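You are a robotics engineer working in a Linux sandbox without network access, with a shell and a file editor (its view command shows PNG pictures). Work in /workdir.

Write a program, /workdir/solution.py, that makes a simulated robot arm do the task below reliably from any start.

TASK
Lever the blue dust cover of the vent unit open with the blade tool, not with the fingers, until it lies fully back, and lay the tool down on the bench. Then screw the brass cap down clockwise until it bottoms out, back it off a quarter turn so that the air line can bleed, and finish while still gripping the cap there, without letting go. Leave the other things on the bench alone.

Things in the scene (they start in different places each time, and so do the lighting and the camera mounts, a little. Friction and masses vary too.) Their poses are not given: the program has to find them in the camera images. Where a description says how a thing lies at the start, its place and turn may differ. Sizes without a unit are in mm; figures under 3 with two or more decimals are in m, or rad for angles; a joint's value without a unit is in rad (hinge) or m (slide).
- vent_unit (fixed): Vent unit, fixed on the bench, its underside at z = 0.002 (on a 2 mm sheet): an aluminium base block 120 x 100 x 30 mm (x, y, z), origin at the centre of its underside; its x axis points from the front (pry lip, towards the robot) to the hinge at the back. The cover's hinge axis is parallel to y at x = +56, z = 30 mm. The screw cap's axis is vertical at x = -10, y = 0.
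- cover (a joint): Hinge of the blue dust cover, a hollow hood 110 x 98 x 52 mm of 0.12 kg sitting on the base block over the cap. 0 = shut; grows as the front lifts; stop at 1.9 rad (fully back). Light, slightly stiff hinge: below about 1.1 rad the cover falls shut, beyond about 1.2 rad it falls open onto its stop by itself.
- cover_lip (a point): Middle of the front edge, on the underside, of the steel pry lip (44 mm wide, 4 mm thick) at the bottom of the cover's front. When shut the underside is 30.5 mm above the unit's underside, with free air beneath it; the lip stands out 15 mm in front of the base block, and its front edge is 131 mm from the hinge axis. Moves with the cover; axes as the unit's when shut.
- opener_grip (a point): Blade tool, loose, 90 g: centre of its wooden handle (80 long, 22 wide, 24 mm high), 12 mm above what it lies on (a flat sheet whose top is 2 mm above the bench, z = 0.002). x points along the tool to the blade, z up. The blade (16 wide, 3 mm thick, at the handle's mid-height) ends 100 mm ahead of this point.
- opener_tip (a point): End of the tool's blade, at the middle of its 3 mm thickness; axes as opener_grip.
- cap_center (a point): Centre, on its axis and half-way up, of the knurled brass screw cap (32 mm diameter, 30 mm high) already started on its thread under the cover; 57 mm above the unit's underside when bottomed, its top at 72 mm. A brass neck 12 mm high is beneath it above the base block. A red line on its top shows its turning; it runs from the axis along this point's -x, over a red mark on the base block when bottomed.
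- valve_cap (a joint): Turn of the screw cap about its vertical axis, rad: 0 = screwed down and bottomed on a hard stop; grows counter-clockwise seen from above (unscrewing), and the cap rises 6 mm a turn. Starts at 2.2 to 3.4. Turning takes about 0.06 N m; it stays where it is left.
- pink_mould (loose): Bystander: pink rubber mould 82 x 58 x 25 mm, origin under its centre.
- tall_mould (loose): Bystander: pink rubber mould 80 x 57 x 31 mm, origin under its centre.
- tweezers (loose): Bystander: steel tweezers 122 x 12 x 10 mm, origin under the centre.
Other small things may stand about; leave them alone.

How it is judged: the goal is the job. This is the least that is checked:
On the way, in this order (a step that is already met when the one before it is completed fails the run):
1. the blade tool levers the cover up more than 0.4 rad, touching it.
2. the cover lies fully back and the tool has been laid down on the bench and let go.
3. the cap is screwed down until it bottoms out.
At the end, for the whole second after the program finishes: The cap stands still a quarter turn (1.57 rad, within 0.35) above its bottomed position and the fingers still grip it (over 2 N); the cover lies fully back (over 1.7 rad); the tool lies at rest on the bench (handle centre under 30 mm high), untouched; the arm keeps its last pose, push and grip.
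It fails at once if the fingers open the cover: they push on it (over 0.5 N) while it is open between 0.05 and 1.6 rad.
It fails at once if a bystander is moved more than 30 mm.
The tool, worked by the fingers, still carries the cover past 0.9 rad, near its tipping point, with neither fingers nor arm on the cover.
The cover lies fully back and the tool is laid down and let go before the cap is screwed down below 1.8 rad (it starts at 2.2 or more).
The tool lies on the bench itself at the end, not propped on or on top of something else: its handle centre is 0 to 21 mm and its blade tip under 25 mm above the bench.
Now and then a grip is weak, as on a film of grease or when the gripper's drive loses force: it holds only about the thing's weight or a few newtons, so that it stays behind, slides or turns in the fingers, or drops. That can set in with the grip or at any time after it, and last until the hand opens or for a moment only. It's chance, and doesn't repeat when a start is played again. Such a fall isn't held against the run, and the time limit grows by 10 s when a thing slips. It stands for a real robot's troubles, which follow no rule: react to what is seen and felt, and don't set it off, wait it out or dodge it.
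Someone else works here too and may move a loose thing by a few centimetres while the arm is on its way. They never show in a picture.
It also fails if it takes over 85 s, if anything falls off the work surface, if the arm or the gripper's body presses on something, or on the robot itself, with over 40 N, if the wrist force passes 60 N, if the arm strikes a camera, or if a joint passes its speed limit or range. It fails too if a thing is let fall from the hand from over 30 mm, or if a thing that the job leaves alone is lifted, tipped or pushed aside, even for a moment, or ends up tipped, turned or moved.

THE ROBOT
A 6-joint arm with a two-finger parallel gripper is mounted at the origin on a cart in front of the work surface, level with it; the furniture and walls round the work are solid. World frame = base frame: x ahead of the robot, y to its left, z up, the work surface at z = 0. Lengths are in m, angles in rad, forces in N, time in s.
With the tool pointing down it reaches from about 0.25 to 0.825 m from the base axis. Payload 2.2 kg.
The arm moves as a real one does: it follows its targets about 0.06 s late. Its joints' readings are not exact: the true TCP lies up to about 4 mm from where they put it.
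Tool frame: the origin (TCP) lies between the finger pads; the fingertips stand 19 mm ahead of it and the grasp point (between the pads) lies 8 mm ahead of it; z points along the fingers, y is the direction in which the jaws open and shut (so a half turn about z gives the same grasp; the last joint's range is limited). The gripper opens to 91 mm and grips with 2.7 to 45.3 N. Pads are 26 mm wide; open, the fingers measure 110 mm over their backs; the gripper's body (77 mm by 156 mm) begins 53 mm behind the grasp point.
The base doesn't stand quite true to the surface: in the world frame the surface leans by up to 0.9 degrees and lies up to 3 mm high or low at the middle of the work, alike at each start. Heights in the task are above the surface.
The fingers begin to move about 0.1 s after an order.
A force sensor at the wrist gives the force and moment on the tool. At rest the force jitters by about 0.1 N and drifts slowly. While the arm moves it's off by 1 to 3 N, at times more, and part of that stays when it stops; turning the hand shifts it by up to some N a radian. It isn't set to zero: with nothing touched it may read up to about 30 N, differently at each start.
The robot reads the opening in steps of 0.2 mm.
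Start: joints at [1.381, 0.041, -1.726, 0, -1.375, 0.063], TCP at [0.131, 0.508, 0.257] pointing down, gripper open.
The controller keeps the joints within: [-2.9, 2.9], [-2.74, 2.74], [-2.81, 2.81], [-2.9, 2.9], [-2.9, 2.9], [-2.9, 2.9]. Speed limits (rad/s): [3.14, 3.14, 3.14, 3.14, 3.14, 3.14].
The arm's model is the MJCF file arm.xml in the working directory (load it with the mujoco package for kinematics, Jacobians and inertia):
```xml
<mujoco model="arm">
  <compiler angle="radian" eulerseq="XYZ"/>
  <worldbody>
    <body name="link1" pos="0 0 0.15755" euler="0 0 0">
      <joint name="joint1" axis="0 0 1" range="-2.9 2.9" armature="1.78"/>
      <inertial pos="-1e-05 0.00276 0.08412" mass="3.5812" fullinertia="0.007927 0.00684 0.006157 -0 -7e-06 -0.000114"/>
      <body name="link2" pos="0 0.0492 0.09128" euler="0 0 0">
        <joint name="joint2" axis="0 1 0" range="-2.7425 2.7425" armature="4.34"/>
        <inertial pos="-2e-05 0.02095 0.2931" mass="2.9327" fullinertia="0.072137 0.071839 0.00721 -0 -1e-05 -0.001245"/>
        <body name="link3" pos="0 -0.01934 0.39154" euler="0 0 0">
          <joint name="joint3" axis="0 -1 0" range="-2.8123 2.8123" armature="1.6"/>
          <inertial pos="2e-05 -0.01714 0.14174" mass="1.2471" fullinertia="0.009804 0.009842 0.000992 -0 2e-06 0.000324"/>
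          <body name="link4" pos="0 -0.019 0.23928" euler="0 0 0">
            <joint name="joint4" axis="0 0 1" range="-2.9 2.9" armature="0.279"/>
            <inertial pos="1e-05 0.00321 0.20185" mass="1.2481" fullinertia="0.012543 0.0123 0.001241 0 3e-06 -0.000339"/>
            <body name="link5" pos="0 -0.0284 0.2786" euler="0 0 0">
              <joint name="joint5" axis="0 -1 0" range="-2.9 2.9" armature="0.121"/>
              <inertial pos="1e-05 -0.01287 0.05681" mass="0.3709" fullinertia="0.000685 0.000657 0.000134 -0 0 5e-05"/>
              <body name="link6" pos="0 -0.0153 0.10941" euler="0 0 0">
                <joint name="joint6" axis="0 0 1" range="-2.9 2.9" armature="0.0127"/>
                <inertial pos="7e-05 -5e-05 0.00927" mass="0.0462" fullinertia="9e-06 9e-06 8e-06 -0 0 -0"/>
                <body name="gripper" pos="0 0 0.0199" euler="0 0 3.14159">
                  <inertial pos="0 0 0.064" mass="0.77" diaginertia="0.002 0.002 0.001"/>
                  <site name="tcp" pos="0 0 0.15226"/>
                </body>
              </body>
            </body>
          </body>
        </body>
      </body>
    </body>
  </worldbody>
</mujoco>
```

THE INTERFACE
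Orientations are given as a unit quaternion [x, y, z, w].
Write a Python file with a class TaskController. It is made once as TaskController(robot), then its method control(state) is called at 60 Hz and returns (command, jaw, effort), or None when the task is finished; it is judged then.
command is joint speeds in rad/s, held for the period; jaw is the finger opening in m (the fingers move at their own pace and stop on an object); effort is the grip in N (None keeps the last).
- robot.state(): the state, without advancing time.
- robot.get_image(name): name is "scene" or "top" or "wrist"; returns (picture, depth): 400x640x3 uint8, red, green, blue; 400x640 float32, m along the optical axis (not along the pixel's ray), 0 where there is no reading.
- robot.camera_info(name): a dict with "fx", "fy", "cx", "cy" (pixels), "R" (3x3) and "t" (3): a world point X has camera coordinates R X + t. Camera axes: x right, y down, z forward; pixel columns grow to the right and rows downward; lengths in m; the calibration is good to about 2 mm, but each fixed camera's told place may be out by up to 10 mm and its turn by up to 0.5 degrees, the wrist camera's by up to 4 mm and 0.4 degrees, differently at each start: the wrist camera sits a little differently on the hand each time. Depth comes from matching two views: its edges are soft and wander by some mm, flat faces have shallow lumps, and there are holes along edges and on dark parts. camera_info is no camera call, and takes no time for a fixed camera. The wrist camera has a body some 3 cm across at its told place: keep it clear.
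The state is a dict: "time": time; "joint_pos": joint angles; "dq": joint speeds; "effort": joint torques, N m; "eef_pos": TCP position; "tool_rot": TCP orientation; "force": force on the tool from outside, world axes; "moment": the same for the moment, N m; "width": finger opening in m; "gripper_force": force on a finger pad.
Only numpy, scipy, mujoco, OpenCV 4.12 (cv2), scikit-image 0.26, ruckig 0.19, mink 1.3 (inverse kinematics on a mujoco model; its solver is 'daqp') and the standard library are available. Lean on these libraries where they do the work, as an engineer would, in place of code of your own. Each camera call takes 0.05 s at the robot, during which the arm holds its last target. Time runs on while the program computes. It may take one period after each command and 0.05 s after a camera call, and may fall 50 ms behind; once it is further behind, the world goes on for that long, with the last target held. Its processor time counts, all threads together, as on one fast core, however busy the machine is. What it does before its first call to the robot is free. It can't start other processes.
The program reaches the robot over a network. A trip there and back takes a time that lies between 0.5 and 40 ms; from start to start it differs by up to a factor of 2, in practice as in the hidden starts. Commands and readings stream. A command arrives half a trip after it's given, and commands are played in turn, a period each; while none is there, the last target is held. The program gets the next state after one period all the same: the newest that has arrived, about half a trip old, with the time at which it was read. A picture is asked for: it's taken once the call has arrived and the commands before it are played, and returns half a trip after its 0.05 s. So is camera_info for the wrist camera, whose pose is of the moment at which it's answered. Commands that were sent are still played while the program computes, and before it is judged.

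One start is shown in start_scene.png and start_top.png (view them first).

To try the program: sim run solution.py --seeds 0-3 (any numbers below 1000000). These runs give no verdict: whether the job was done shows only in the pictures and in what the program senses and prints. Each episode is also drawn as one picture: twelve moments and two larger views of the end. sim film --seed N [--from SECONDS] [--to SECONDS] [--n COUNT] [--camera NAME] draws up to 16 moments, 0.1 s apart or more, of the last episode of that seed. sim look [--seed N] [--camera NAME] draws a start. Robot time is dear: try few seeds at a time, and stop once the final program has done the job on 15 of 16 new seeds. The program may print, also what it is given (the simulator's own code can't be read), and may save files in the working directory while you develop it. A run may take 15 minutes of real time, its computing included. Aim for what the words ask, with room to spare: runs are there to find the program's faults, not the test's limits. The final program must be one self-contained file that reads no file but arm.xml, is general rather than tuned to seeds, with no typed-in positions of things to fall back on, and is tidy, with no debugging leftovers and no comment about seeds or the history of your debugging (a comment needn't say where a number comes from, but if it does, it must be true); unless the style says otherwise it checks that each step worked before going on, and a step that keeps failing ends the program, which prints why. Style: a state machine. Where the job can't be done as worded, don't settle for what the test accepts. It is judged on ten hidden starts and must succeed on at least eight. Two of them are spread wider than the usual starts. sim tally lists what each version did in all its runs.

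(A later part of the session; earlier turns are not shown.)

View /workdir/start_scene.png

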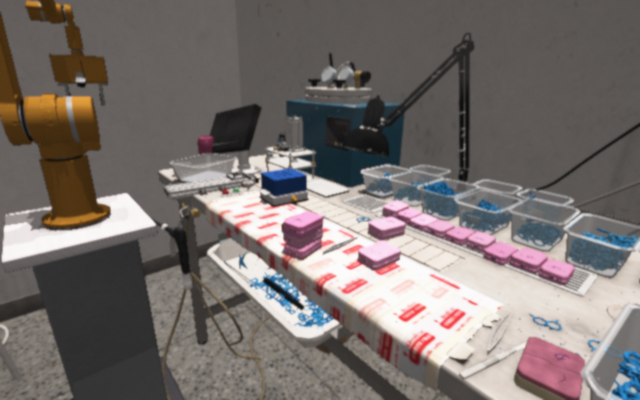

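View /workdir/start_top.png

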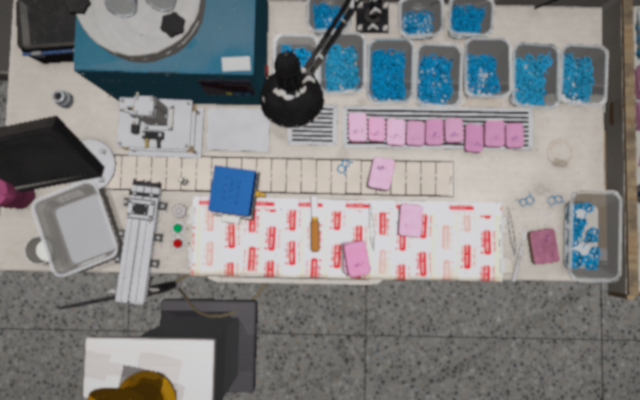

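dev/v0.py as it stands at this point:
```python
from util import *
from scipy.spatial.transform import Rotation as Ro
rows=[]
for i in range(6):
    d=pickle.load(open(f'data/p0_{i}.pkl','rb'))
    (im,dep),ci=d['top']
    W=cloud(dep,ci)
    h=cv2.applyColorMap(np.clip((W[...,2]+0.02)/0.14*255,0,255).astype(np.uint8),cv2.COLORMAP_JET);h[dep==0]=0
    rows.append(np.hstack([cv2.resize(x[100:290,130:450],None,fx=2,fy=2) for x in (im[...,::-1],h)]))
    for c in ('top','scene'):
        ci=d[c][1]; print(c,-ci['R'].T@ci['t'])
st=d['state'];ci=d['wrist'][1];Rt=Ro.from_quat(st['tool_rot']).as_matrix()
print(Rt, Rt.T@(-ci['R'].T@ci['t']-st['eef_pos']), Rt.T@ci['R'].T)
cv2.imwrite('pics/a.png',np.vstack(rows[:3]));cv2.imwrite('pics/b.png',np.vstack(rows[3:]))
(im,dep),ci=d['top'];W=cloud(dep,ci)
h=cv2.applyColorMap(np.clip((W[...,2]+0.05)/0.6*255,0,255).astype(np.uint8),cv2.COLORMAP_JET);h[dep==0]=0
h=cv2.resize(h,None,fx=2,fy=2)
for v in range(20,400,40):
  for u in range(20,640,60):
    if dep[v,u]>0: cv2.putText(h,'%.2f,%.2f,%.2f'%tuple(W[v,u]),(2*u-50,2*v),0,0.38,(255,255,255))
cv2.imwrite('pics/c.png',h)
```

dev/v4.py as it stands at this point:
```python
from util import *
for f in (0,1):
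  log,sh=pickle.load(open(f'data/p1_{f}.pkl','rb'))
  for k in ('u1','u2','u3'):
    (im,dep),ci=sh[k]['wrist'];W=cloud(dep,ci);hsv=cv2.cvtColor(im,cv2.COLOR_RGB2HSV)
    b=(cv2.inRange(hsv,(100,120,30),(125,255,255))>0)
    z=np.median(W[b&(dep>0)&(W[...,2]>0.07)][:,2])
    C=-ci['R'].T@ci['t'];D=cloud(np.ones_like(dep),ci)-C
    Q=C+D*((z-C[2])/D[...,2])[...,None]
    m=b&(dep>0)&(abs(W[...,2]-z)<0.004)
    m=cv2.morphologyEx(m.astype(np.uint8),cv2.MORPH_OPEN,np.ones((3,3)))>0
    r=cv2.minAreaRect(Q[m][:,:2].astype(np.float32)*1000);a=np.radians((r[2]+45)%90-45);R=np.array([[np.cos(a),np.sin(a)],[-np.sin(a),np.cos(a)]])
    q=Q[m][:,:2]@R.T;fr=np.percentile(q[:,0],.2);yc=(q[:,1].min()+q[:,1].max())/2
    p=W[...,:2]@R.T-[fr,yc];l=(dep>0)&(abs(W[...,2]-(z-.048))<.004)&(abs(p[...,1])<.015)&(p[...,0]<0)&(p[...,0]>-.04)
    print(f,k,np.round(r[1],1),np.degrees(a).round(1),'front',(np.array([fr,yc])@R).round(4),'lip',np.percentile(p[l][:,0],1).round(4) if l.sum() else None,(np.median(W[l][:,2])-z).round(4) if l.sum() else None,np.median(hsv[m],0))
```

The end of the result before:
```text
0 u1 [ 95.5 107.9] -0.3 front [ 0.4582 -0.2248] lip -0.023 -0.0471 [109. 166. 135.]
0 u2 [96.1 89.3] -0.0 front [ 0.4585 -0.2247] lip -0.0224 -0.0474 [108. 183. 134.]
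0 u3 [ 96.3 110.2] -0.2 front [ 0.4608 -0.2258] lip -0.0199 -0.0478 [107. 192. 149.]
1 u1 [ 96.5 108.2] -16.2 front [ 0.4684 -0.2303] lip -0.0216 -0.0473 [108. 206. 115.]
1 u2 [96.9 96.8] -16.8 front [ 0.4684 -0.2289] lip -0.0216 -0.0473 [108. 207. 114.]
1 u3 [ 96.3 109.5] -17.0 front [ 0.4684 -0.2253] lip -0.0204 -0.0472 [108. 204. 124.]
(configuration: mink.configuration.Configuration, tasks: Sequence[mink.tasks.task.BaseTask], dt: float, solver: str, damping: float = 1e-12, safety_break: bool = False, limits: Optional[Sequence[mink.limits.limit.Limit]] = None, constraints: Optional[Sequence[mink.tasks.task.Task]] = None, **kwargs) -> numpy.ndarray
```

```bash
cd /workdir; cat > solution.py <<'E'
"""Lever a vent unit's cover open with a blade tool, then set its screw cap to bleed.

The job is a state machine (TaskController.STATES). Each state is a generator that
yields one joint-speed command per period and returns the name of the next state. A
state whose check fails raises StepFailed, which leads to that state's fallback; a
state that keeps failing ends the program.

Frames are 4x4 matrices with z up. The hand frame lies at the grasp point, with x towards
the wrist camera and y along the jaws. The tool frame lies at the centre of the handle.
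"""
from collections import Counter
from itertools import product

import cv2
import mink
import mujoco
import numpy as np
import ruckig
from scipy.spatial.transform import Rotation

DT = 1 / 60
MAX_FAILURES = 4            # of one state

# Robot
JOINT_LIMITS = np.array([2.9, 2.74, 2.81, 2.9, 2.9, 2.9]) - 0.03
JOINT_SPEED = 2.8
REACH = (0.25, 0.825)
JAW_OPEN = 0.091
FINGERTIP = 0.011           # below the grasp point
CRASH_FORCE = 18.0          # stops a move through free space
TOUCH_FORCE = 5.0           # stops a slow approach

# Vent unit, in its own frame
COVER_SIZE = np.array([0.110, 0.098])
COVER_TOP = 0.082
HINGE = np.array([0.056, 0.0, 0.030])
LIP_EDGE = -0.075
COVER_BACK = 1.7            # beyond this the cover lies back
CAP_AXIS = -0.010
CAP_TOP = 0.072
CAP_RADIUS = 0.016
CAP_RISE = 0.006 / (2 * np.pi)

# Tool, in its own frame
HANDLE_WIDTH = 0.022
HANDLE_HALF_HEIGHT = 0.012
FERRULE_END = 0.050
TIP = np.array([0.100, 0.0, 0.0])

# How the job is done
TOOL_GRIP = 42.0
INSERT_HEIGHT = 0.020       # of the blade, above the unit's underside
STANDOFF = 0.010            # from the blade's tip to the lip, before it goes under
LEVER_RADIUS = 0.122        # from the hinge to where the tip bears on the lip
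LEVER_STOPS = (0.25, 0.6, 0.95, 1.45)
SLIP_LIMIT = 0.006          # travel of the tip in the hand that counts as a slip
CAP_GRIP = 22.0
CAP_JAW = 0.055
BOTTOM_TORQUE = 0.17        # rise in torque that tells of the hard stop
BLEED_ANGLE = np.pi / 2
CAP_TOLERANCE = 0.12

# Colours, as OpenCV HSV ranges
BLUE = [((101, 110, 20), (122, 255, 255))]
WOOD_OR_BRASS = [((8, 105, 22), (30, 255, 255))]
RED = [((0, 120, 30), (7, 255, 255)), ((170, 120, 30), (180, 255, 255))]


class StepFailed(Exception):
    """A step's check did not pass."""


# ---------------------------------------------------------------- geometry

def frame(xyz=(0, 0, 0), yaw=0.0, pitch=0.0, roll=0.0):
    T = np.eye(4)
    T[:3, :3] = Rotation.from_euler("ZYX", [yaw, pitch, roll]).as_matrix()
    T[:3, 3] = xyz
    return T


def angles(T):
    """Yaw, pitch and roll of a frame."""
    return Rotation.from_matrix(T[:3, :3]).as_euler("ZYX")


def apply(T, points):
    return np.asarray(points) @ T[:3, :3].T + T[:3, 3]


def raised(T, dz):
    return frame((0, 0, dz)) @ T


def at_height(T, z):
    return raised(T, z - T[2, 3])


def wrap(angle):
    return (angle + np.pi) % (2 * np.pi) - np.pi


def normalized(v):
    return v / np.linalg.norm(v)


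def azimuth(point):
    return np.arctan2(point[1], point[0])


def main_axis(points):
    return np.linalg.eigh(np.cov(points.T))[1][:, -1]


def patch(x, y, z, step=0.008):
    """Points that cover a level rectangle."""
    xs, ys = (np.linspace(a, b, int(abs(b - a) / step) + 2) for a, b in (x, y))
    return np.array(list(product(xs, ys, [z])))


def hand_outline(opening):
    """Undersides of the body, the camera and the fingers, in the hand frame."""
    inner, outer = opening / 2, opening / 2 + 0.010
    return np.vstack([
        patch((-0.0385, 0.0385), (-0.078, 0.078), 0.053, step=0.013),
        patch((0.060, 0.100), (-0.015, 0.030), 0.120, step=0.02),
        patch((-0.013, 0.013), (inner, outer), -FINGERTIP),
        patch((-0.013, 0.013), (-outer, -inner), -FINGERTIP)])


TOOL_OUTLINE = np.vstack([patch((-0.040, 0.045), (-0.011, 0.011), -HANDLE_HALF_HEIGHT),
                          patch((0.045, 0.100), (-0.008, 0.008), -0.002)])
HAND_TO_TCP = frame((0, 0, 0.008), roll=np.pi)
inv = np.linalg.inv


# ---------------------------------------------------------------- seeing

class View:
    """A colour and depth picture, with a ray and a world point for each pixel."""

    def __init__(self, picture, depth, info, shift=0.0, hand=None):
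        self.hsv = cv2.cvtColor(picture, cv2.COLOR_RGB2HSV)
        depth = cv2.medianBlur(depth, 3)
        self.valid = depth > 0
        rows, cols = np.indices(depth.shape, dtype=np.float32)
        rays = np.dstack([(cols - info["cx"]) / info["fx"], (rows - info["cy"]) / info["fy"],
                          np.ones_like(depth)])
        self.rays = rays @ info["R"]
        self.origin = -info["R"].T @ info["t"] + shift
        self.points = self.origin + self.rays * depth[..., None]
        self.focal = info["fx"]
        self.hand = hand

    def coloured(self, ranges):
        return np.any([cv2.inRange(self.hsv, low, high) for low, high in ranges], axis=0)

    def on_plane(self, mask, point, normal=np.array([0.0, 0.0, 1.0])):
        """Where the rays of the masked pixels meet a plane."""
        rays = self.rays[mask]
        return self.origin + rays * ((point - self.origin) @ normal / (rays @ normal))[:, None]


def morph(mask, operation, size):
    kernel = cv2.getStructuringElement(cv2.MORPH_ELLIPSE, (size, size))
    return cv2.morphologyEx(mask.astype(np.uint8), operation, kernel) > 0


def blobs(mask, min_pixels):
    """Connected parts of a mask, the largest first."""
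    _, labels, stats, _ = cv2.connectedComponentsWithStats(mask.astype(np.uint8))
    areas = stats[1:, cv2.CC_STAT_AREA]
    return [labels == i + 1 for i in np.argsort(-areas) if areas[i] >= min_pixels]


def within_reach(points):
    radius = np.hypot(points[..., 0], points[..., 1])
    return (radius > REACH[0]) & (radius < REACH[1]) & (points[..., 0] > 0)


def bench_plane(view):
    """Coefficients (a, b, c) of the bench's surface z = a x + b y + c."""
    points = view.points[::4, ::4][view.valid[::4, ::4]]
    points = points[within_reach(points) & (abs(points[:, 2]) < 0.04)]
    if len(points) < 200:
        raise StepFailed("the bench is not in view")
    counts, edges = np.histogram(points[:, 2], np.arange(-0.04, 0.041, 0.004))
    plane = np.array([0.0, 0.0, edges[counts.argmax()] + 0.002])
    basis = np.column_stack([points[:, :2], np.ones(len(points))])
    for band in (0.008, 0.005, 0.003, 0.002):
        near = abs(points[:, 2] - basis @ plane) < band
        plane = np.linalg.lstsq(basis[near], points[near, 2], rcond=None)[0]
    return plane


def height_over(plane, points):
    return points[..., 2] - points[..., :2] @ plane[:2] - plane[2]


def find_unit(view, tolerance):
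    """The unit's frame, from the outline of its shut cover."""
    for blob in blobs(morph(view.coloured(BLUE), cv2.MORPH_OPEN, 3), 600):
        points = view.points[morph(blob, cv2.MORPH_ERODE, 7) & view.valid]
        if len(points) < 200:
            continue
        top = np.median(points, axis=0)
        if not within_reach(top) or abs(top[2] - COVER_TOP) > 0.03:
            continue
        outline = view.on_plane(blob, top)[:, :2].astype(np.float32)
        centre, size, turn = cv2.minAreaRect(outline)
        quarters = np.round(np.radians(turn) / (np.pi / 2))
        yaw = np.radians(turn) - quarters * np.pi / 2
        size = np.array(size[::-1] if quarters % 2 else size)
        if size[1] > size[0] + 0.006:       # the long side runs from the lip to the hinge
            yaw, size = yaw - np.copysign(np.pi / 2, wrap(yaw - azimuth(top))), size[::-1]
        if np.all(abs(size - COVER_SIZE) < tolerance):
            return frame((*centre, top[2] - COVER_TOP), yaw)
    raise StepFailed("the shut cover is not in view")


def cover_angle(view, unit):
    """How far the cover is open: the least angle about the hinge at which blue is seen."""
    mask = morph(view.coloured(BLUE), cv2.MORPH_ERODE, 3) & view.valid
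    x, y, z = (apply(inv(unit), view.points[mask]) - HINGE).T
    radius = np.hypot(x, z)
    on_cover = (abs(y) < 0.06) & (radius > 0.03) & (radius < 0.135) & (z > -0.01)
    if on_cover.sum() < 100:
        raise StepFailed("the cover is not in view")
    turn = np.arctan2(z, -x)[on_cover]
    return np.percentile(np.where(turn < -1, turn + 2 * np.pi, turn), 3)


def spot_tool(view):
    """Rough frame of the handle in a distant view; the blade may be at either end."""
    height = height_over(bench_plane(view), view.points)
    mask = view.coloured(WOOD_OR_BRASS) & view.valid & within_reach(view.points)
    found = []
    for blob in blobs(mask & (height > -0.01) & (height < 0.12), 60):
        centre = np.median(view.points[blob], axis=0)
        outline = view.on_plane(blob, centre)[:, :2].astype(np.float32)
        width, length = sorted(cv2.minAreaRect(outline)[1])
        misfit = abs(length - 0.085) + 2 * abs(width - HANDLE_WIDTH)
        axis = main_axis(outline)
        axis *= np.copysign(1, axis @ centre[:2])
        found.append((misfit, frame(centre, azimuth(axis))))
    misfit, handle = min(found, key=lambda item: item[0], default=(np.inf, None))
    if misfit > 0.06:
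        raise StepFailed("the tool is not to be seen on the bench")
    return handle


def find_tool(view, near, radius):
    """The tool's frame from a wrist view, or None if there is none about the point given."""
    mask = view.coloured(WOOD_OR_BRASS)
    points = view.points[mask]
    mask[mask] = (view.valid[mask] & (np.linalg.norm(points - near, axis=1) < radius)
                  & (apply(inv(view.hand), points)[:, 2] < 0.05))
    mask = morph(morph(mask, cv2.MORPH_CLOSE, 3), cv2.MORPH_OPEN, 5)
    hue = view.hsv[..., 0]
    for blob in blobs(mask, 500):
        surface = view.points[morph(blob, cv2.MORPH_ERODE, 7) & view.valid]
        if len(surface) < 150:
            continue
        axis = main_axis(surface)
        centre = surface.mean(axis=0)
        for refined in (False, True, True):
            # The outline gives the line of the axis, depth along the ridge its slope.
            side = normalized(np.cross(view.origin - centre, axis))
            facing = np.cross(axis, side)
            if not refined:
                centre = centre - 0.010 * facing
            outline = view.on_plane(blob, centre, facing)
            centre, axis = outline.mean(axis=0), main_axis(outline)
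            along = (outline - centre) @ axis
            rear, front = np.percentile(along, [0.3, 99.7])
            if hue[blob][along > front - 0.008].mean() < hue[blob][along < rear + 0.008].mean():
                axis, rear, front = -axis, -front, -rear        # the ferrule is yellower
            s, t, h = ((surface - centre) @ np.column_stack([axis, side, facing])).T
            ridge = (abs(t) < 0.004) & (s > rear + 0.008) & (s < front - 0.018)
            if ridge.sum() < 30:
                break
            slope, offset = np.polyfit(s[ridge], h[ridge], 1)
            centre = centre + (offset - HANDLE_HALF_HEIGHT) * facing
            axis = normalized(axis + slope * facing)
        else:
            if 0.035 < front - rear < 0.105 and np.std((outline - centre) @ side) < 0.009:
                return frame(centre + (front - FERRULE_END) * axis, azimuth(axis),
                             -np.arcsin(axis[2]))
    return None


def find_cap(view, unit):
    """Centre of the cap's top, and the cap's turn above its stop from the red line."""
    expected = apply(unit, (CAP_AXIS, 0, CAP_TOP + 0.002))
    red = view.coloured(RED)
    offset = view.points - expected
    near = view.valid & (np.hypot(offset[..., 0], offset[..., 1]) < 0.03) & (abs(offset[..., 2]) < 0.008)
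    brass = near & (view.coloured(WOOD_OR_BRASS) | red)
    if brass.sum() < 400:
        raise StepFailed("the cap is not in view")
    level = np.median(offset[brass][:, 2])
    top = morph(brass & (offset[..., 2] > level - 0.003), cv2.MORPH_CLOSE, 7)
    top = blobs(top, 1)[0]
    plane = expected + (0, 0, level)
    centre, radius = cv2.minEnclosingCircle(view.on_plane(top, plane)[:, :2].astype(np.float32) * 1000)
    centre = np.array(centre) / 1000
    line = view.on_plane(red & top, plane)[:, :2] - centre
    if abs(radius / 1000 - CAP_RADIUS) > 0.004 or len(line) < 12:
        raise StepFailed("the cap's top and its red line cannot be made out")
    direction = main_axis(line)
    direction *= np.copysign(1, direction @ line.mean(axis=0))
    turn = azimuth(direction) - angles(unit)[0] - np.pi
    return np.array([*centre, plane[2]]), (turn + 1.0) % (2 * np.pi) - 1.0


class BenchMap:
    """Heights of what stands on the bench, for keeping the hand and the tool clear of it."""

    CELL = 0.003
    CORNER = np.array([0.0, -0.9])
    SHAPE = (300, 600)
    LEVELS = np.arange(0.004, 0.18, 0.004)

    def __init__(self, overview, plane):
        self.plane = plane
        points = overview.points[overview.valid]
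        height = height_over(bench_plane(overview), points)
        self.height = np.maximum(self._highest(points, np.where(height > 0.015, height, 0)), 0)
        top = morph(self._highest(points, height) > -0.02, cv2.MORPH_CLOSE, 7)
        self.to_edge = self._distance(top & within_reach(self._centres()))
        self.gaps = {}

    def _centres(self):
        return self.CORNER + (np.moveaxis(np.indices(self.SHAPE), 0, -1) + 0.5) * self.CELL

    def _cells(self, points):
        cells = np.floor((points[..., :2] - self.CORNER) / self.CELL).astype(int)
        cells = np.clip(cells, 0, np.array(self.SHAPE) - 1)
        return cells[..., 0], cells[..., 1]

    def _highest(self, points, height):
        grid = np.full(self.SHAPE, -np.inf)
        np.maximum.at(grid, self._cells(points), height)
        return grid

    def _distance(self, free):
        return cv2.distanceTransform(free.astype(np.uint8), cv2.DIST_L2, 5) * self.CELL

    def update(self, view, tool=None):
        """Take in a wrist view, leaving out the hand and the tool."""
        x, y, z = np.moveaxis(apply(inv(view.hand), view.points), -1, 0)
        hand = ~view.valid | (z > 0.045) | ((abs(x) < 0.02) & (abs(y) < 0.06) & (z > -0.015))
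        own = morph(morph(hand, cv2.MORPH_OPEN, 7), cv2.MORPH_DILATE, 21) | ~view.valid
        if tool is not None:
            x, y, z = np.moveaxis(apply(inv(tool), view.points), -1, 0)
            on_tool = (x > -0.046) & (x < 0.106) & (abs(y) < 0.015) & (abs(z) < 0.017)
            own |= morph(on_tool, cv2.MORPH_DILATE, 9)
        points = view.points[~own]
        seen = self._highest(points, height_over(bench_plane(view), points))
        self.height = np.where(np.isfinite(seen), np.maximum(seen, 0), self.height)
        self.gaps = {}

    def erase(self, tool):
        """Forget whatever low was recorded where the tool lies."""
        cells = self._cells(apply(tool, patch((-0.050, 0.108), (-0.019, 0.019), 0, step=0.002)))
        self.height[cells] *= self.height[cells] > height_over(self.plane, tool[:3, 3]) + 0.02
        self.gaps = {}

    def surface(self, point):
        return point[2] - height_over(self.plane, point)

    def clearance(self, points):
        """Least sideways distance from the points to anything that comes up near their height."""
        height = height_over(self.plane, points) - 0.005
        levels = np.clip(np.searchsorted(self.LEVELS, height) - 1, 0, len(self.LEVELS) - 1)
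        rows, cols = self._cells(points)
        least = np.inf
        for level in np.unique(levels):
            if level not in self.gaps:
                self.gaps[level] = self._distance(self.height < self.LEVELS[level])
            least = min(least, self.gaps[level][rows[levels == level], cols[levels == level]].min())
        return least

    def edge_margin(self, points):
        return self.to_edge[self._cells(points)].min()


# ---------------------------------------------------------------- moving

class Arm:
    """Straight-line hand motions as generators of joint-speed commands."""

    def __init__(self):
        self.model = mink.Configuration(mujoco.MjModel.from_xml_path("arm.xml"))
        self.task = mink.FrameTask("tcp", "site", position_cost=1.0, orientation_cost=0.3)
        self.state = None
        self.joints = None      # target joint angles
        self.pose = None        # target x, y, z, yaw, pitch, roll of the hand
        self.wrench = None      # smoothed force and moment
        self.jaw = JAW_OPEN
        self.effort = TOOL_GRIP

    def sense(self, state):
        self.state = state
        wrench = np.concatenate([state["force"], state["moment"]])
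        if self.joints is None:
            self.joints = np.array(state["joint_pos"])
            self.pose = self.to_pose(self.measured)
            self.wrench = wrench
        self.wrench = self.wrench + 0.5 * (wrench - self.wrench)

    @property
    def target(self):
        return frame(self.pose[:3], *self.pose[3:])

    @property
    def measured(self):
        tcp = frame(self.state["eef_pos"])
        tcp[:3, :3] = Rotation.from_quat(self.state["tool_rot"]).as_matrix()
        return tcp @ inv(HAND_TO_TCP)

    @staticmethod
    def to_pose(hand):
        """Pose vector of a hand frame, with the yaw that keeps the last joint in range."""
        yaw, pitch, roll = angles(hand)
        outward = azimuth(hand[:3, 3])
        return np.array([*hand[:3, 3], outward + wrap(yaw - outward), pitch, roll])

    def step(self, pose):
        """The command that brings the target to a nearby pose in one period."""
        self.model.update(self.joints)
        self.task.set_target(mink.SE3.from_matrix(frame(pose[:3], *pose[3:]) @ HAND_TO_TCP))
        for _ in range(2):
            change = mink.solve_ik(self.model, [self.task], 1.0, "daqp", 1e-8, limits=[])
            self.model.integrate_inplace(change, 1.0)
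        if np.any(abs(self.model.q) > JOINT_LIMITS):
            raise StepFailed("a joint would leave its range")
        speeds = (self.model.q - self.joints) / DT
        speeds /= max(1.0, abs(speeds).max() / JOINT_SPEED)
        self.joints = self.joints + speeds * DT
        self.pose = pose
        return speeds

    @staticmethod
    def profile(start, goal, speed, acceleration):
        """Jerk-limited samples of the straight line between two vectors."""
        request = ruckig.InputParameter(len(start))
        request.current_position, request.target_position = list(start), list(goal)
        request.max_velocity, request.max_acceleration = list(speed), list(acceleration)
        request.max_jerk = [8 * a for a in acceleration]
        request.synchronization = ruckig.Synchronization.Phase
        path = ruckig.Trajectory(len(start))
        ruckig.Ruckig(len(start)).calculate(request, path)
        return [np.array(path.at_time(min(t, path.duration))[0])
                for t in np.arange(DT, path.duration + DT, DT)]

    def line(self, goal, speed=0.3, turn=1.6):
        return self.profile(self.pose, goal, [speed] * 3 + [turn] * 3, [1.0] * 3 + [5.0] * 3)

    def curve(self, hand_at, start, end, rate):
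        """Poses along hand_at(s) as s goes from start to end."""
        return [self.to_pose(hand_at(s[0])) for s in self.profile([start], [end], [rate], [4 * rate])]

    def follow(self, poses, limit):
        """Follow the poses. On meeting the force limit, give way and return False."""
        rest = self.wrench[:3].copy()
        for i, pose in enumerate(poses):
            if np.linalg.norm(self.wrench[:3] - rest) > limit:
                yield from self._give_way(poses[:i], rest)
                return False
            yield self.step(pose)
            rest += 0.01 * (self.wrench[:3] - rest)     # the sensor's offset wanders
        return True

    def _give_way(self, done, rest):
        """Retrace the last moments, by which the target has run ahead of the arm."""
        for pose in done[:-12:-1]:
            yield self.step(pose)
        yield from self.wait(0.15)

    def move(self, hand, speed=0.3):
        """Move through free space."""
        if not (yield from self.follow(self.line(self.to_pose(hand), speed), CRASH_FORCE)):
            raise StepFailed("the hand met something on its way")

    def approach(self, hand, speed):
        """Move slowly; False if something was touched first."""
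        return (yield from self.follow(self.line(self.to_pose(hand), speed), TOUCH_FORCE))

    def wait(self, seconds):
        for _ in range(round(seconds / DT)):
            yield np.zeros(6)

    def set_jaw(self, opening):
        """Move the fingers and wait until they stand."""
        self.jaw = opening
        yield from self.wait(0.2)
        for _ in range(20):
            before = self.state["width"]
            yield from self.wait(0.1)
            if abs(self.state["width"] - before) < 0.0005:
                return

    def comply(self, poses, rest, stop=lambda: False):
        """Follow the poses while yielding to steady forces; True if stop() cut that short."""
        drift = np.zeros(6)
        for pose in poses:
            if stop():
                return True
            force = self.wrench[:3] - rest
            if np.linalg.norm(force) > 35:
                raise StepFailed("the hand binds on the cap")
            drift[:3] += 0.0003 * DT * (force - np.clip(force, -3, 3))
            yield self.step(pose + drift)
        return False


# ---------------------------------------------------------------- the job

class TaskController:
    # Each state, and the one that follows when it fails.
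    STATES = {
        "survey": "survey",
        "measure_unit": "measure_unit",
        "inspect_tool": "search_tool",
        "search_tool": "search_tool",
        "grasp_tool": "release_tool",
        "carry_tool": "lay_tool_down",
        "lever_cover": "back_out",
        "back_out": "lay_tool_down",
        "lay_tool_down": "lay_tool_down",
        "release_tool": "release_tool",
        "measure_cap": "measure_cap",
        "grip_cap": "release_cap",
        "screw_down": "release_cap",
        "back_off": "release_cap",
        "release_cap": "release_cap",
    }

    def __init__(self, robot):
        self.robot = robot
        self.arm = Arm()
        self.machine = self.run()
        self.overview = None        # first top view
        self.top_shift = 0.0        # brings the top camera into line with the wrist camera
        self.map = None
        self.unit = None
        self.tool = None            # where the tool lies, or is thought to
        self.home = None            # where it was first picked up
        self.grip = None            # tool frame in the hand frame
        self.grip_seen = None       # the same, as the camera saw it on gripping
        self.opening = None         # of the jaws, about the handle
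        self.cover_open = False
        self.cap = None             # centre of its top
        self.cap_turn = None        # as last seen, counted from the stop once that is felt
        self.cap_stop = None        # the turn that the camera sees at the stop
        self.free_force = None      # the sensor's reading just before the cap is gripped

    def control(self, state):
        self.arm.sense(state)
        command = next(self.machine, None)
        return None if command is None else (command, self.arm.jaw, self.arm.effort)

    def run(self):
        name, failures = "survey", Counter()
        while name != "done":
            self.say(name)
            try:
                name = yield from getattr(self, name)()
            except StepFailed as reason:
                self.say(f"{name} failed: {reason}")
                failures[name] += 1
                if failures[name] >= MAX_FAILURES:
                    self.say(f"giving up: {name} failed {MAX_FAILURES} times")
                    return
                name = self.STATES[name]
        self.say("done")

    def say(self, text):
        print(f"{self.arm.state['time']:5.1f} s  {text}")

    def look(self, camera="wrist", settle=0.3):
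        yield from self.arm.wait(settle)
        picture, depth = self.robot.get_image(camera)
        info = self.robot.camera_info(camera)
        yield from self.arm.wait(DT)
        return View(picture, depth, info, self.top_shift if camera == "top" else 0.0, self.arm.measured)

    def travel(self, hand):
        """Take the empty hand to a place above the bench, without cutting low corners."""
        z = min(hand[2, 3], 0.15)
        if self.arm.pose[2] < z - 0.02:
            yield from self.arm.move(at_height(self.arm.target, z))
        yield from self.arm.move(hand, speed=0.5)

    # ---- finding things

    def survey(self):
        self.overview = yield from self.look("top", settle=0)
        self.unit = find_unit(self.overview, tolerance=0.02)
        self.tool = spot_tool(self.overview)
        return "measure_unit"

    def measure_unit(self):
        rough = self.unit
        yield from self.travel(at_height(rough @ frame((-0.05, 0, 0)), 0.21))
        view = yield from self.look(settle=0.4)
        self.unit = find_unit(view, tolerance=0.006)
        self.top_shift = self.unit[:3, 3] - rough[:3, 3]
        self.overview.points += self.top_shift
        self.tool = frame(self.top_shift) @ self.tool
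        self.map = BenchMap(self.overview, bench_plane(view))
        self.map.update(view)
        return "inspect_tool"

    def search_tool(self):
        """Move over the unit, out of the top camera's way, and spot the tool afresh."""
        self.arm.jaw = JAW_OPEN
        yield from self.travel(at_height(self.unit @ frame((0, 0.04, 0)), 0.24))
        self.tool = spot_tool((yield from self.look("top")))
        return "inspect_tool"

    def inspect_tool(self):
        """See how the tool and the cover lie, and decide what is left to do."""
        self.arm.jaw = JAW_OPEN
        outward = azimuth(self.tool[:3, 3])
        yaw = outward + np.clip(wrap(angles(self.tool)[0] - outward), -2.0, 2.0)
        yield from self.travel(at_height(frame(self.tool[:3, 3], yaw) @ frame((-0.015, 0, 0)), 0.14))
        view = yield from self.look()
        tool = find_tool(view, self.tool[:3, 3], 0.16)
        if tool is None:
            raise StepFailed("the tool is not where it was expected")
        self.map.update(view)
        self.map.erase(tool)
        self.tool = self.levelled(tool)
        if self.home is not None:
            self.cover_open = cover_angle((yield from self.look("top", settle=0)), self.unit) > COVER_BACK - 0.15
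        return "measure_cap" if self.cover_open and self.lies_flat(self.tool) else "grasp_tool"

    def lies_flat(self, tool):
        height = height_over(self.map.plane, tool[:3, 3])
        return abs(angles(tool)[1]) < 0.07 and height < HANDLE_HALF_HEIGHT + 0.005

    def levelled(self, tool):
        return frame(tool[:3, 3], angles(tool)[0]) if self.lies_flat(tool) else tool

    # ---- handling the tool

    def plan_grasp(self):
        """The tool frame in the hand, and the jaw opening, for the plainest grasp with room."""
        best = (-np.inf, 0.0, None, None)
        slope = angles(self.tool)[1]
        for along, pitch, roll, opening in product((0.010, 0.022, -0.005), (0, 0.2, 0.35, -0.2),
                                                   (0, 0.2, -0.2, 0.35, -0.35), (0.048, 0.036)):
            # A tilted hand is held higher, so that its lowest fingertip keeps off the bench.
            rise = 0.004 + max(0.0, 0.013 * abs(pitch) + (opening / 2 + 0.005) * abs(roll) - 0.003)
            grasp = frame((along, 0, rise), 0, pitch - np.clip(slope, -0.3, 0.3), roll)
            room = self.map.clearance(apply(self.tool @ grasp, hand_outline(opening)))
            cost = 0.1 * abs(along - 0.010) + 0.010 * abs(pitch) + 0.020 * abs(roll) + 0.1 * (0.048 - opening)
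            best = max(best, (min(room, 0.014) - cost, room, grasp, opening), key=lambda item: item[0])
            if best[0] >= 0.014:
                break
        _, room, grasp, opening = best
        if room == 0:
            raise StepFailed("there is no room for the hand at the tool")
        return grasp, opening

    def grasp_tool(self):
        arm = self.arm
        grasp, self.opening = self.plan_grasp()
        arm.jaw, arm.effort = self.opening + 0.02, TOOL_GRIP
        above = raised(self.tool @ grasp, 0.04)
        if np.linalg.norm(arm.to_pose(above)[3:] - arm.pose[3:]) > 0.6:
            yield from arm.move(at_height(above, arm.pose[2]))
        yield from arm.move(above, speed=0.2)
        arm.jaw = self.opening + 0.01
        tool = find_tool((yield from self.look()), self.tool[:3, 3], 0.10)
        if tool is None or np.linalg.norm(apply(tool, TIP / 2) - apply(self.tool, TIP / 2)) > 0.006 \
                or abs(wrap(angles(tool)[0] - angles(self.tool)[0])) > 0.08:
            raise StepFailed("the tool has been moved")
        yield from arm.set_jaw(self.opening)
        yield from arm.approach(raised(self.tool @ grasp, 0.008), speed=0.06)
        if not (yield from arm.approach(self.tool @ grasp, speed=0.02)):
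            yield from arm.move(raised(arm.target, 0.002))
        if arm.pose[2] > (self.tool @ grasp)[2, 3] + 0.007:
            raise StepFailed("the fingers came down on something")
        yield from arm.set_jaw(0.0)
        if not self.holds_handle():
            raise StepFailed("the fingers did not close on the handle")
        self.grip_seen = self.tool_in_hand((yield from self.look(settle=0.05)))
        if self.grip_seen is None:
            raise StepFailed("the tool is not seen between the fingers")
        # The jaws roll the handle square to themselves and centre it.
        self.grip = inv(arm.measured @ frame(roll=-angles(grasp)[2])) @ self.tool
        self.grip = frame((*self.grip_seen[:2, 3], self.grip[2, 3]), 0, angles(self.grip)[1])
        if self.home is None:
            self.home = self.tool
        return "carry_tool" if self.lies_flat(self.tool) and not self.cover_open else "lay_tool_down"

    def holds_handle(self):
        return abs(self.arm.state["width"] - HANDLE_WIDTH) < 0.005

    def tool_in_hand(self, view):
        tool = find_tool(view, view.hand[:3, 3], 0.075) if self.holds_handle() else None
        return None if tool is None else inv(view.hand) @ tool

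    def check_hold(self):
        """Make sure the tool sits in the hand as it was gripped; returns the view."""
        view = yield from self.look(settle=0.2)
        seen = self.tool_in_hand(view)
        if seen is None:
            raise StepFailed("the tool has left the fingers")
        slip = np.linalg.norm(apply(seen, TIP) - apply(self.grip_seen, TIP))
        if slip > SLIP_LIMIT:
            raise StepFailed(f"the tool has slipped by {1000 * slip:.0f} mm at its tip")
        if self.arm.state["gripper_force"] < 0.3 * TOOL_GRIP:
            raise StepFailed("the grip has lost its force")
        return view

    def present_grip(self):
        """The tool frame in the hand as it is now, slipped or not; None if the tool is lost."""
        seen = self.tool_in_hand((yield from self.look(settle=0.2)))
        return None if seen is None else seen @ inv(self.grip_seen) @ self.grip

    def hand_for_tip(self, x, y, z):
        """The hand frame that points the tool along the unit, its tip at a place in the unit's frame."""
        return self.unit @ frame(np.array([x, y, z]) - TIP) @ inv(self.grip)

    def plan_route(self, goal, grip):
        """Hand frames from here to above the goal: as low as is clear, and round the unit's front."""
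        start = self.arm.target
        outline = np.vstack([hand_outline(HANDLE_WIDTH), apply(grip, TOOL_OUTLINE)])
        hang = -apply(start, outline)[:, 2].min() + start[2, 3]
        ends = [apply(inv(self.unit) @ hand @ grip, TIP)[1] for hand in (start, goal)]
        corner = self.hand_for_tip(LIP_EDGE, np.copysign(0.07, max(ends, key=abs)), 0)
        for height, via in product((0.04, 0.06, 0.10, 0.14), ([], [corner])):
            z = self.map.surface(goal[:3, 3]) + height + hang
            route = [at_height(start, max(z, start[2, 3]))] + [at_height(hand, z) for hand in via + [goal]]
            poses = np.vstack([np.linspace(self.arm.to_pose(a), self.arm.to_pose(b), 25)
                               for a, b in zip(route, route[1:])])
            swept = np.vstack([apply(frame(pose[:3], *pose[3:]), outline) for pose in poses])
            if self.map.clearance(swept) > 0.008:
                return route
        raise StepFailed("there is no clear way for the tool")

    def carry_tool(self):
        goal = self.hand_for_tip(LIP_EDGE - STANDOFF, 0, INSERT_HEIGHT)
        lift, *route = self.plan_route(goal, self.grip)
        yield from self.arm.move(lift, speed=0.15)
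        for hand in route:
            yield from self.check_hold()
            yield from self.arm.move(hand, speed=0.25)
        yield from self.check_hold()
        yield from self.arm.move(goal, speed=0.08)
        return "lever_cover"

    def lever_cover(self):
        """Slide the blade under the lip, then take its tip round the hinge."""
        arm = self.arm
        on_edge = arm.state["width"] > HANDLE_WIDTH + 0.001     # the tool lay on its side
        blade_top = 0.008 if on_edge else 0.0015

        def hand_at(turn):
            return self.hand_for_tip(HINGE[0] - LEVER_RADIUS * np.cos(turn), 0,
                                     HINGE[2] + LEVER_RADIUS * np.sin(turn) - blade_top)

        turn = np.arcsin((INSERT_HEIGHT + blade_top - HINGE[2]) / LEVER_RADIUS)
        yield from arm.wait(0.15)
        if not (yield from arm.approach(hand_at(turn), speed=0.03)):
            raise StepFailed("the blade did not go under the lip")
        for stop in LEVER_STOPS:
            if not (yield from arm.follow(arm.curve(hand_at, turn, stop, rate=0.6), 2 * TOUCH_FORCE)):
                raise StepFailed("the cover resists")
            turn = stop
            if stop != LEVER_STOPS[-1]:
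                view = yield from self.check_hold()
                if cover_angle(view, self.unit) < stop - 0.15:
                    raise StepFailed("the cover does not follow the blade")
        yield from arm.wait(0.2)
        self.cover_open = cover_angle((yield from self.look("top")), self.unit) > COVER_BACK - 0.15
        if not self.cover_open:
            raise StepFailed("the cover has not fallen back")
        return "lay_tool_down"

    def back_out(self):
        """Draw the blade straight back until it is clear of the lip's sweep."""
        grip = yield from self.present_grip()
        if grip is not None:
            tip = apply(inv(self.unit) @ self.arm.target @ grip, TIP)
            back = max(0.0, tip[0] - (LIP_EDGE - STANDOFF))
            yield from self.arm.move(frame(-back * self.unit[:3, 0]) @ self.arm.target, speed=0.08)
        return "lay_tool_down"

    def plan_rest(self):
        """A bare place for the tool, with room for the hand, near to where it was found."""
        outline = np.vstack([TOOL_OUTLINE, apply(inv(self.grip), hand_outline(self.opening))])
        outline[:len(TOOL_OUTLINE), 2] = -HANDLE_HALF_HEIGHT
        best = (-np.inf, 0.0, None)
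        shifts = np.arange(-0.09, 0.091, 0.015)
        for yaw in (angles(self.home)[0], angles(self.unit)[0]):
            turned = frame(self.home[:3, 3], yaw)
            points = apply(turned, outline)
            for shift in product(shifts, shifts, [0.0]):
                room = min(self.map.clearance(points + shift),
                           self.map.edge_margin(points[:len(TOOL_OUTLINE)] + shift) - 0.015)
                score = min(room, 0.025) - 0.1 * np.linalg.norm(shift)
                if score > best[0] and room > 0.005:
                    best = (score, room, turned + np.outer([*shift, 0], [0, 0, 0, 1]))
        if best[2] is None:
            raise StepFailed("there is no bare place for the tool")
        return at_height(best[2], self.map.surface(best[2][:3, 3]) + HANDLE_HALF_HEIGHT)

    def lay_tool_down(self):
        arm = self.arm
        grip = yield from self.present_grip()
        if grip is None:
            self.tool = arm.target @ self.grip
            return "release_tool"
        rest = self.plan_rest()
        goal = rest @ inv(self.grip)
        for hand in self.plan_route(goal, grip):
            yield from arm.move(hand, speed=0.25)
        self.tool = rest
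        view = yield from self.look(settle=0.2)
        seen = self.tool_in_hand(view)
        if seen is None:
            return "release_tool"
        grip = seen @ inv(self.grip_seen) @ self.grip
        self.map.update(view, view.hand @ grip)
        if self.map.clearance(apply(rest, TOOL_OUTLINE * (1, 1, 0) - (0, 0, HANDLE_HALF_HEIGHT))) == 0:
            raise StepFailed("something lies where the tool was to go")

        # A tool that has turned in the fingers is stood on its tip and pivoted flat.
        droop = angles(goal @ grip)[1]
        lever = np.linalg.norm(apply(grip, TIP))

        def hand_at(slope):
            return frame(rest[:3, :3] @ (lever * (1 - np.cos(slope)), 0, lever * np.sin(slope) + 0.006)) @ goal

        if droop > 0.1:
            yield from arm.move(hand_at(droop), speed=0.1)
            yield from arm.follow(arm.curve(hand_at, droop, 0.0, rate=0.6), CRASH_FORCE)
        else:
            low = min(apply(goal @ grip, TOOL_OUTLINE)[:, 2].min() - rest[2, 3] + HANDLE_HALF_HEIGHT, 0.0)
            yield from arm.move(raised(goal, 0.006 - low), speed=0.12)
        yield from arm.wait(0.15)
        if (yield from arm.approach(raised(goal, -0.006), speed=0.012)):
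            self.say("the bench was not felt")
        return "release_tool"

    def release_tool(self):
        if self.opening is not None:
            yield from self.arm.set_jaw(self.opening)
        yield from self.arm.move(at_height(self.arm.target, max(self.arm.pose[2], 0.10)), speed=0.2)
        return "inspect_tool"

    # ---- setting the cap

    def hand_at_cap(self, wrist, height):
        """The hand frame on the cap's axis, turned from the outward direction, above the cap's top."""
        return frame(self.cap + (0, 0, height), azimuth(self.cap) + wrist)

    def remaining_turn(self):
        """Turn that the cap still needs, clockwise, with some to spare when it is to bottom out."""
        return self.cap_turn + 0.4 if self.cap_stop is None else self.cap_turn - BLEED_ANGLE

    def read_cap(self, settle=0.25):
        centre, turn = find_cap((yield from self.look(settle=settle)), self.unit)
        self.cap_turn = turn - (self.cap_stop or 0.0)
        return centre

    def measure_cap(self):
        """See the cap from two turns of the wrist, which cancels the camera's offset on the hand."""
        arm = self.arm
        self.cap = apply(self.unit, (CAP_AXIS, 0, CAP_TOP))
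        arm.jaw = CAP_JAW + 0.015
        # Come in from the front, since the open cover stands behind the cap.
        front = at_height(self.unit @ frame((-0.08, 0, 0)), max(arm.pose[2], 0.14))
        yield from self.travel(front)
        sights = []
        for wrist in (0.0, 1.9):
            yield from arm.move(self.hand_at_cap(wrist, 0.035))
            sights.append(((yield from self.read_cap(settle=0.4)), arm.measured))
        (first, hand1), (second, hand2) = sights
        offset = np.linalg.solve((hand1 - hand2)[:2, :2], (first - second)[:2])
        if np.linalg.norm(offset) > 0.01:
            raise StepFailed("the two sights of the cap disagree")
        self.cap = np.array([*(second[:2] - hand2[:2, :2] @ offset), second[2]])
        return "grip_cap"

    def grip_cap(self):
        arm = self.arm
        wrist = np.clip(self.remaining_turn() / 2, -1.9, 1.9) if self.cap_stop is not None else 1.9
        arm.jaw, arm.effort = CAP_JAW, CAP_GRIP
        yield from arm.move(self.hand_at_cap(wrist, 0.02))
        yield from arm.wait(0.1)
        if not (yield from arm.approach(self.hand_at_cap(wrist, -0.007), speed=0.05)):
            raise StepFailed("the fingers came down on something")
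        yield from arm.wait(0.3)
        self.free_force = arm.wrench[:3].copy()
        arm.jaw = 0.0
        yield from arm.comply([arm.pose] * 50, self.free_force)
        if not self.holds_cap():
            raise StepFailed("the fingers have no firm grip on the cap")
        return "screw_down" if self.cap_stop is None else "back_off"

    def holds_cap(self):
        state = self.arm.state
        return abs(state["width"] - 2 * CAP_RADIUS) < 0.004 and state["gripper_force"] > 0.4 * CAP_GRIP

    def turn_cap(self, turn, rate):
        """Turn the hand along the thread; True if the hard stop was felt on the way."""
        arm = self.arm
        goal = arm.pose + np.array([0, 0, CAP_RISE, 1, 0, 0]) * turn
        torques = [arm.wrench[5]]

        def bottomed():
            torques.append(arm.wrench[5])
            return turn < 0 and torques[-1] - np.median(torques[-60:]) > BOTTOM_TORQUE + 0.06 * (len(torques) < 60)

        return (yield from arm.comply(arm.line(goal, turn=rate), self.free_force, bottomed))

    def screw_down(self):
        felt = False
        if self.cap_turn > 0.3:
            felt = yield from self.turn_cap(0.2 - self.cap_turn, rate=1.3)
            yield from self.read_cap()
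            if self.cap_turn > 0.45:
                raise StepFailed("the cap has not kept up with the fingers")
        if not felt:
            felt = yield from self.turn_cap(-max(self.cap_turn, 0.0) - 0.3, rate=0.25)
        yield from self.read_cap()
        if not felt or abs(self.cap_turn) > 0.2:
            raise StepFailed("the cap has not been felt and seen to bottom out")
        self.cap_stop, self.cap_turn = self.cap_turn, 0.0
        return "back_off"

    def back_off(self):
        for _ in range(2):
            yield from self.turn_cap(BLEED_ANGLE - self.cap_turn, rate=1.0)
            yield from self.read_cap(settle=0.4)
            error = abs(self.cap_turn - BLEED_ANGLE)
            if error < CAP_TOLERANCE or error > 0.3:
                break
        if error >= CAP_TOLERANCE:
            raise StepFailed("the cap has not kept up with the fingers")
        if not self.holds_cap():
            raise StepFailed("the grip has lost its force")
        return "done"

    def release_cap(self):
        """Let go and rise, to take a fresh grip."""
        yield from self.arm.set_jaw(CAP_JAW)
        yield from self.arm.move(at_height(self.arm.target, self.cap[2] + 0.02), speed=0.1)
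        yield from self.read_cap()
        return "grip_cap"
E
cat > dev/tail.py <<'E'


# ---- development wrapper
import pickle as _pk
_TC = TaskController
class TaskController(_TC):
    def __init__(s, robot):
        super().__init__(robot); s.log=[]; s.shots=[]; s.name=''
        class R:
            def get_image(_, n):
                s.img=robot.get_image(n); return s.img
            def camera_info(_, n):
                i=robot.camera_info(n); s.shots.append(dict(cam=n,img=s.img,info=i,hand=s.arm.measured,t=s.arm.state['time'],name=s.name,unit=s.unit,shift=s.top_shift,grip=s.grip)); return i
        s.robot=R()
    def say(s,t):
        if t in s.STATES: s.name=t
        super().say(t)
    def tool_in_hand(s,v):
        r=super().tool_in_hand(v)
        if r is not None: print('   in hand tip',(1000*apply(r,TIP)).round(1),angles(r).round(3),round(s.arm.state['width'],4),round(s.arm.state['gripper_force'],1))
        return r
    def read_cap(s,settle=0.25):
        c=yield from super().read_cap(settle)
        print('   cap',(1000*apply(inv(s.unit),c)).round(1),round(s.cap_turn,3),'F',(s.arm.wrench[:3]-s.free_force).round(1) if s.free_force is not None else '')
        return c
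    def plan_grasp(s):
        g,o=super().plan_grasp(); print('   unit',s.unit[:3,3].round(3),angles(s.unit)[0].round(2),'tool',s.tool[:3,3].round(4),angles(s.tool).round(2),'grasp',g[:3,3].round(3),angles(g).round(2),o,'room',round(float(s.map.clearance(apply(s.tool@g,hand_outline(o)))),3)); return g,o
    def control(s,st):
        if not s.log: s.id='%04d'%(int(abs(st['force'][0])*1000)%10000)
        try: r=super().control(st)
        except Exception:
            import traceback; print(traceback.format_exc()); r=None
        s.log.append((dict(st),s.arm.pose.copy(),s.name))
        if r is None or st['time']>90:
            print('id',s.id); _pk.dump(dict(log=s.log,shots=s.shots,height=s.map.height if s.map else None),open(f'/workdir/data/r{s.id}.pkl','wb')); return None
        return r
_ca=cover_angle
def cover_angle(v,u):
    a=_ca(v,u); print('   cover',round(a,2)); return a
E
cat > dev/t1.py <<'E'
import sys,pickle,time; sys.path.insert(0,'.')
from solution import *
np.set_printoptions(suppress=True,precision=4)
for i in range(6):
    d=pickle.load(open(f'data/p0_{i}.pkl','rb')); t=time.process_time()
    v=View(*d['top'][0],d['top'][1]); u=find_unit(v,.02); T=spot_tool(v); print(u[:3,3],angles(u)[0].round(3),T[:3,3],angles(T)[0].round(3),cover_angle(v,u).round(2),round(time.process_time()-t,2))
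for f in (0,1):
  log,sh=pickle.load(open(f'data/p1_{f}.pkl','rb'))
  for k in sh:
    a=Arm();a.sense(sh[k]['state']); t=time.process_time()
    v=View(*sh[k]['wrist'][0],sh[k]['wrist'][1],hand=a.measured)
    T=find_tool(v,np.array([.43,-.41,0.01]),.16)
    print(f,k,None if T is None else (T[:3,3],angles(T),height_over(bench_plane(v),T[:3,3]).round(4)),round(time.process_time()-t,2))
    if T is not None and k[0]=='t':
        P=apply(inv(T),v.points[v.valid]);b=P[(abs(P[:,1])<.004)&(abs(P[:,2]-.0015)<.004)&(P[:,0]>.05)&(P[:,0]<.12)]
        w=apply(inv(T),v.on_plane(v.coloured(WOOD_OR_BRASS),T[:3,3]));w=w[(abs(w[:,1])<.004)&(abs(w[:,0])<.07)]
        print('   tip',np.percentile(b[:,0],99.5).round(4),np.median(b[:,2]).round(4),'rear',np.percentile(w[:,0],.3).round(4))
E
python dev/t1.py
```

```text
[ 0.5318 -0.2452  0.0078] -0.302 [ 0.4206 -0.4267  0.0238] -0.295 0.38 0.05
[ 0.5077 -0.2188 -0.0028] -0.019 [ 0.4406 -0.4108  0.0109] -0.421 0.37 0.05
[ 0.543  -0.2002  0.0018] -0.359 [ 0.4606 -0.3313  0.0185] 0.244 0.41 0.03
[ 0.4827 -0.243   0.0025] -0.03 [ 0.3889 -0.3858  0.0199] -0.392 0.4 0.03
[ 0.5265 -0.2685 -0.0106] -0.453 [ 0.4185 -0.4     0.0076] -0.241 0.39 0.03
[ 0.4894 -0.1859 -0.0005] -0.334 [ 0.4092 -0.3622  0.0183] -0.168 0.43 0.03
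0 u1 (array([ 0.4434, -0.4238,  0.0096]), array([-0.3582,  0.0118,  0.    ]), np.float64(0.0142)) 0.04
0 u2 (array([ 0.4562, -0.422 ,  0.0047]), array([ 2.9047, -0.2205,  0.    ]), np.float64(0.009)) 0.03
0 u3 None 0.02
0 t1 (array([ 0.4412, -0.421 ,  0.0089]), array([-0.3804,  0.0082,  0.    ]), np.float64(0.0129)) 0.02
   tip 0.1019 0.0011 rear -0.0385
0 t2 (array([ 0.4418, -0.4204,  0.0092]), array([-0.3974,  0.0026,  0.    ]), np.float64(0.0131)) 0.1
   tip 0.1014 0.0004 rear -0.0394
1 u1 (array([ 0.4041, -0.4297,  0.009 ]), array([-0.253 , -0.0002, -0.    ]), np.float64(0.0123)) 0.09
1 u2 (array([ 0.4164, -0.4296,  0.0034]), array([ 2.9301, -0.2074,  0.    ]), np.float64(0.0067)) 0.08
1 u3 None 0.05
1 t1 (array([ 0.4192, -0.4377,  0.0085]), array([-0.2574,  0.0025, -0.    ]), np.float64(0.0126)) 0.08
   tip 0.1013 0.0012 rear -0.0387
1 t2 (array([ 0.4193, -0.4372,  0.0086]), array([-0.2514,  0.0026,  0.    ]), np.float64(0.0128)) 0.09
   tip 0.1018 0.0008 rear -0.0398
```

```bash
cd /workdir; sed -i 's/^FERRULE_END = 0.050/FERRULE_END = 0.049/' solution.py; cat > dev/run.sh <<'E'
cd /workdir; cat solution.py dev/tail.py > dev/dbg.py; sim run dev/dbg.py --seeds $1
E
bash dev/run.sh 2
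```

```text
seed 2: ran (38.33 s, 0.28 s of it while the program computed)
  peaks (forces smoothed over 0.04 s; joint_speed as a share of its limit): {'wrist_N': 19.55, 'joint_speed': 0.53}; upsets: ['opener was moved 19 mm at 3.3 s']
  printed:
      0.0 s  survey
      0.1 s  measure_unit
      2.7 s  inspect_tool
      4.1 s  grasp_tool
       unit [ 0.52  -0.245 -0.003] -0.3 tool [ 0.4195 -0.4363  0.0079] [-0.26  0.    0.  ] grasp [0.01  0.    0.009] [ 0.   0.2 -0.2] 0.048 room 0.013
       in hand tip [89.8 -2.7  8.5] [-0.024 -0.192  0.201] 0.0232 40.1
      7.6 s  carry_tool
       in hand tip [89.7 -2.6  8.7] [-0.022 -0.194  0.201] 0.0232 39.9
       in hand tip [89.7 -2.6  8.6] [-0.022 -0.192  0.005] 0.0232 39.9
       in hand tip [89.7 -2.8  8.5] [-0.024 -0.192  0.005] 0.0232 39.9
     11.4 s  lever_cover
       in hand tip [89.8 -2.6  8.1] [-0.022 -0.188  0.005] 0.0232 39.9
       cover 0.3
       in hand tip [89.7 -2.6  7.9] [-0.022 -0.186  0.005] 0.0232 39.9
       cover 0.62
       in hand tip [89.6 -2.6  8.5] [-0.023 -0.193  0.004] 0.0232 39.9
       cover 0.97
       cover 1.99
     17.7 s  lay_tool_down
       in hand tip [89.6 -2.6  8.2] [-0.023 -0.189  0.004] 0.0232 39.9
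       in hand tip [89.6 -2.8  8.3] [-0.025 -0.191  0.004] 0.0232 39.9
     21.2 s  release_tool
     22.6 s  inspect_tool
       cover 1.99
     24.1 s  measure_cap
       cap [-9.9  0.4 74.5] 2.542 F 
       cap [-7.6 -0.1 74.4] 2.539 F 
     28.4 s  grip_cap
     30.7 s  screw_down
       cap [-8.2  0.5 72.3] 0.206 F [-4.4  4.8  4.3]
       cap [-8.8  1.1 72. ] 0.005 F [-5.2  3.7 -0.3]
     34.5 s  back_off
       cap [-8.6  0.8 73.5] 1.551 F [ 3.7 -6.9 -6.3]
     36.9 s  done
    id 0384
seed 2 drawn, picture: /workdir/pics/film_9_2.png
1 run
```

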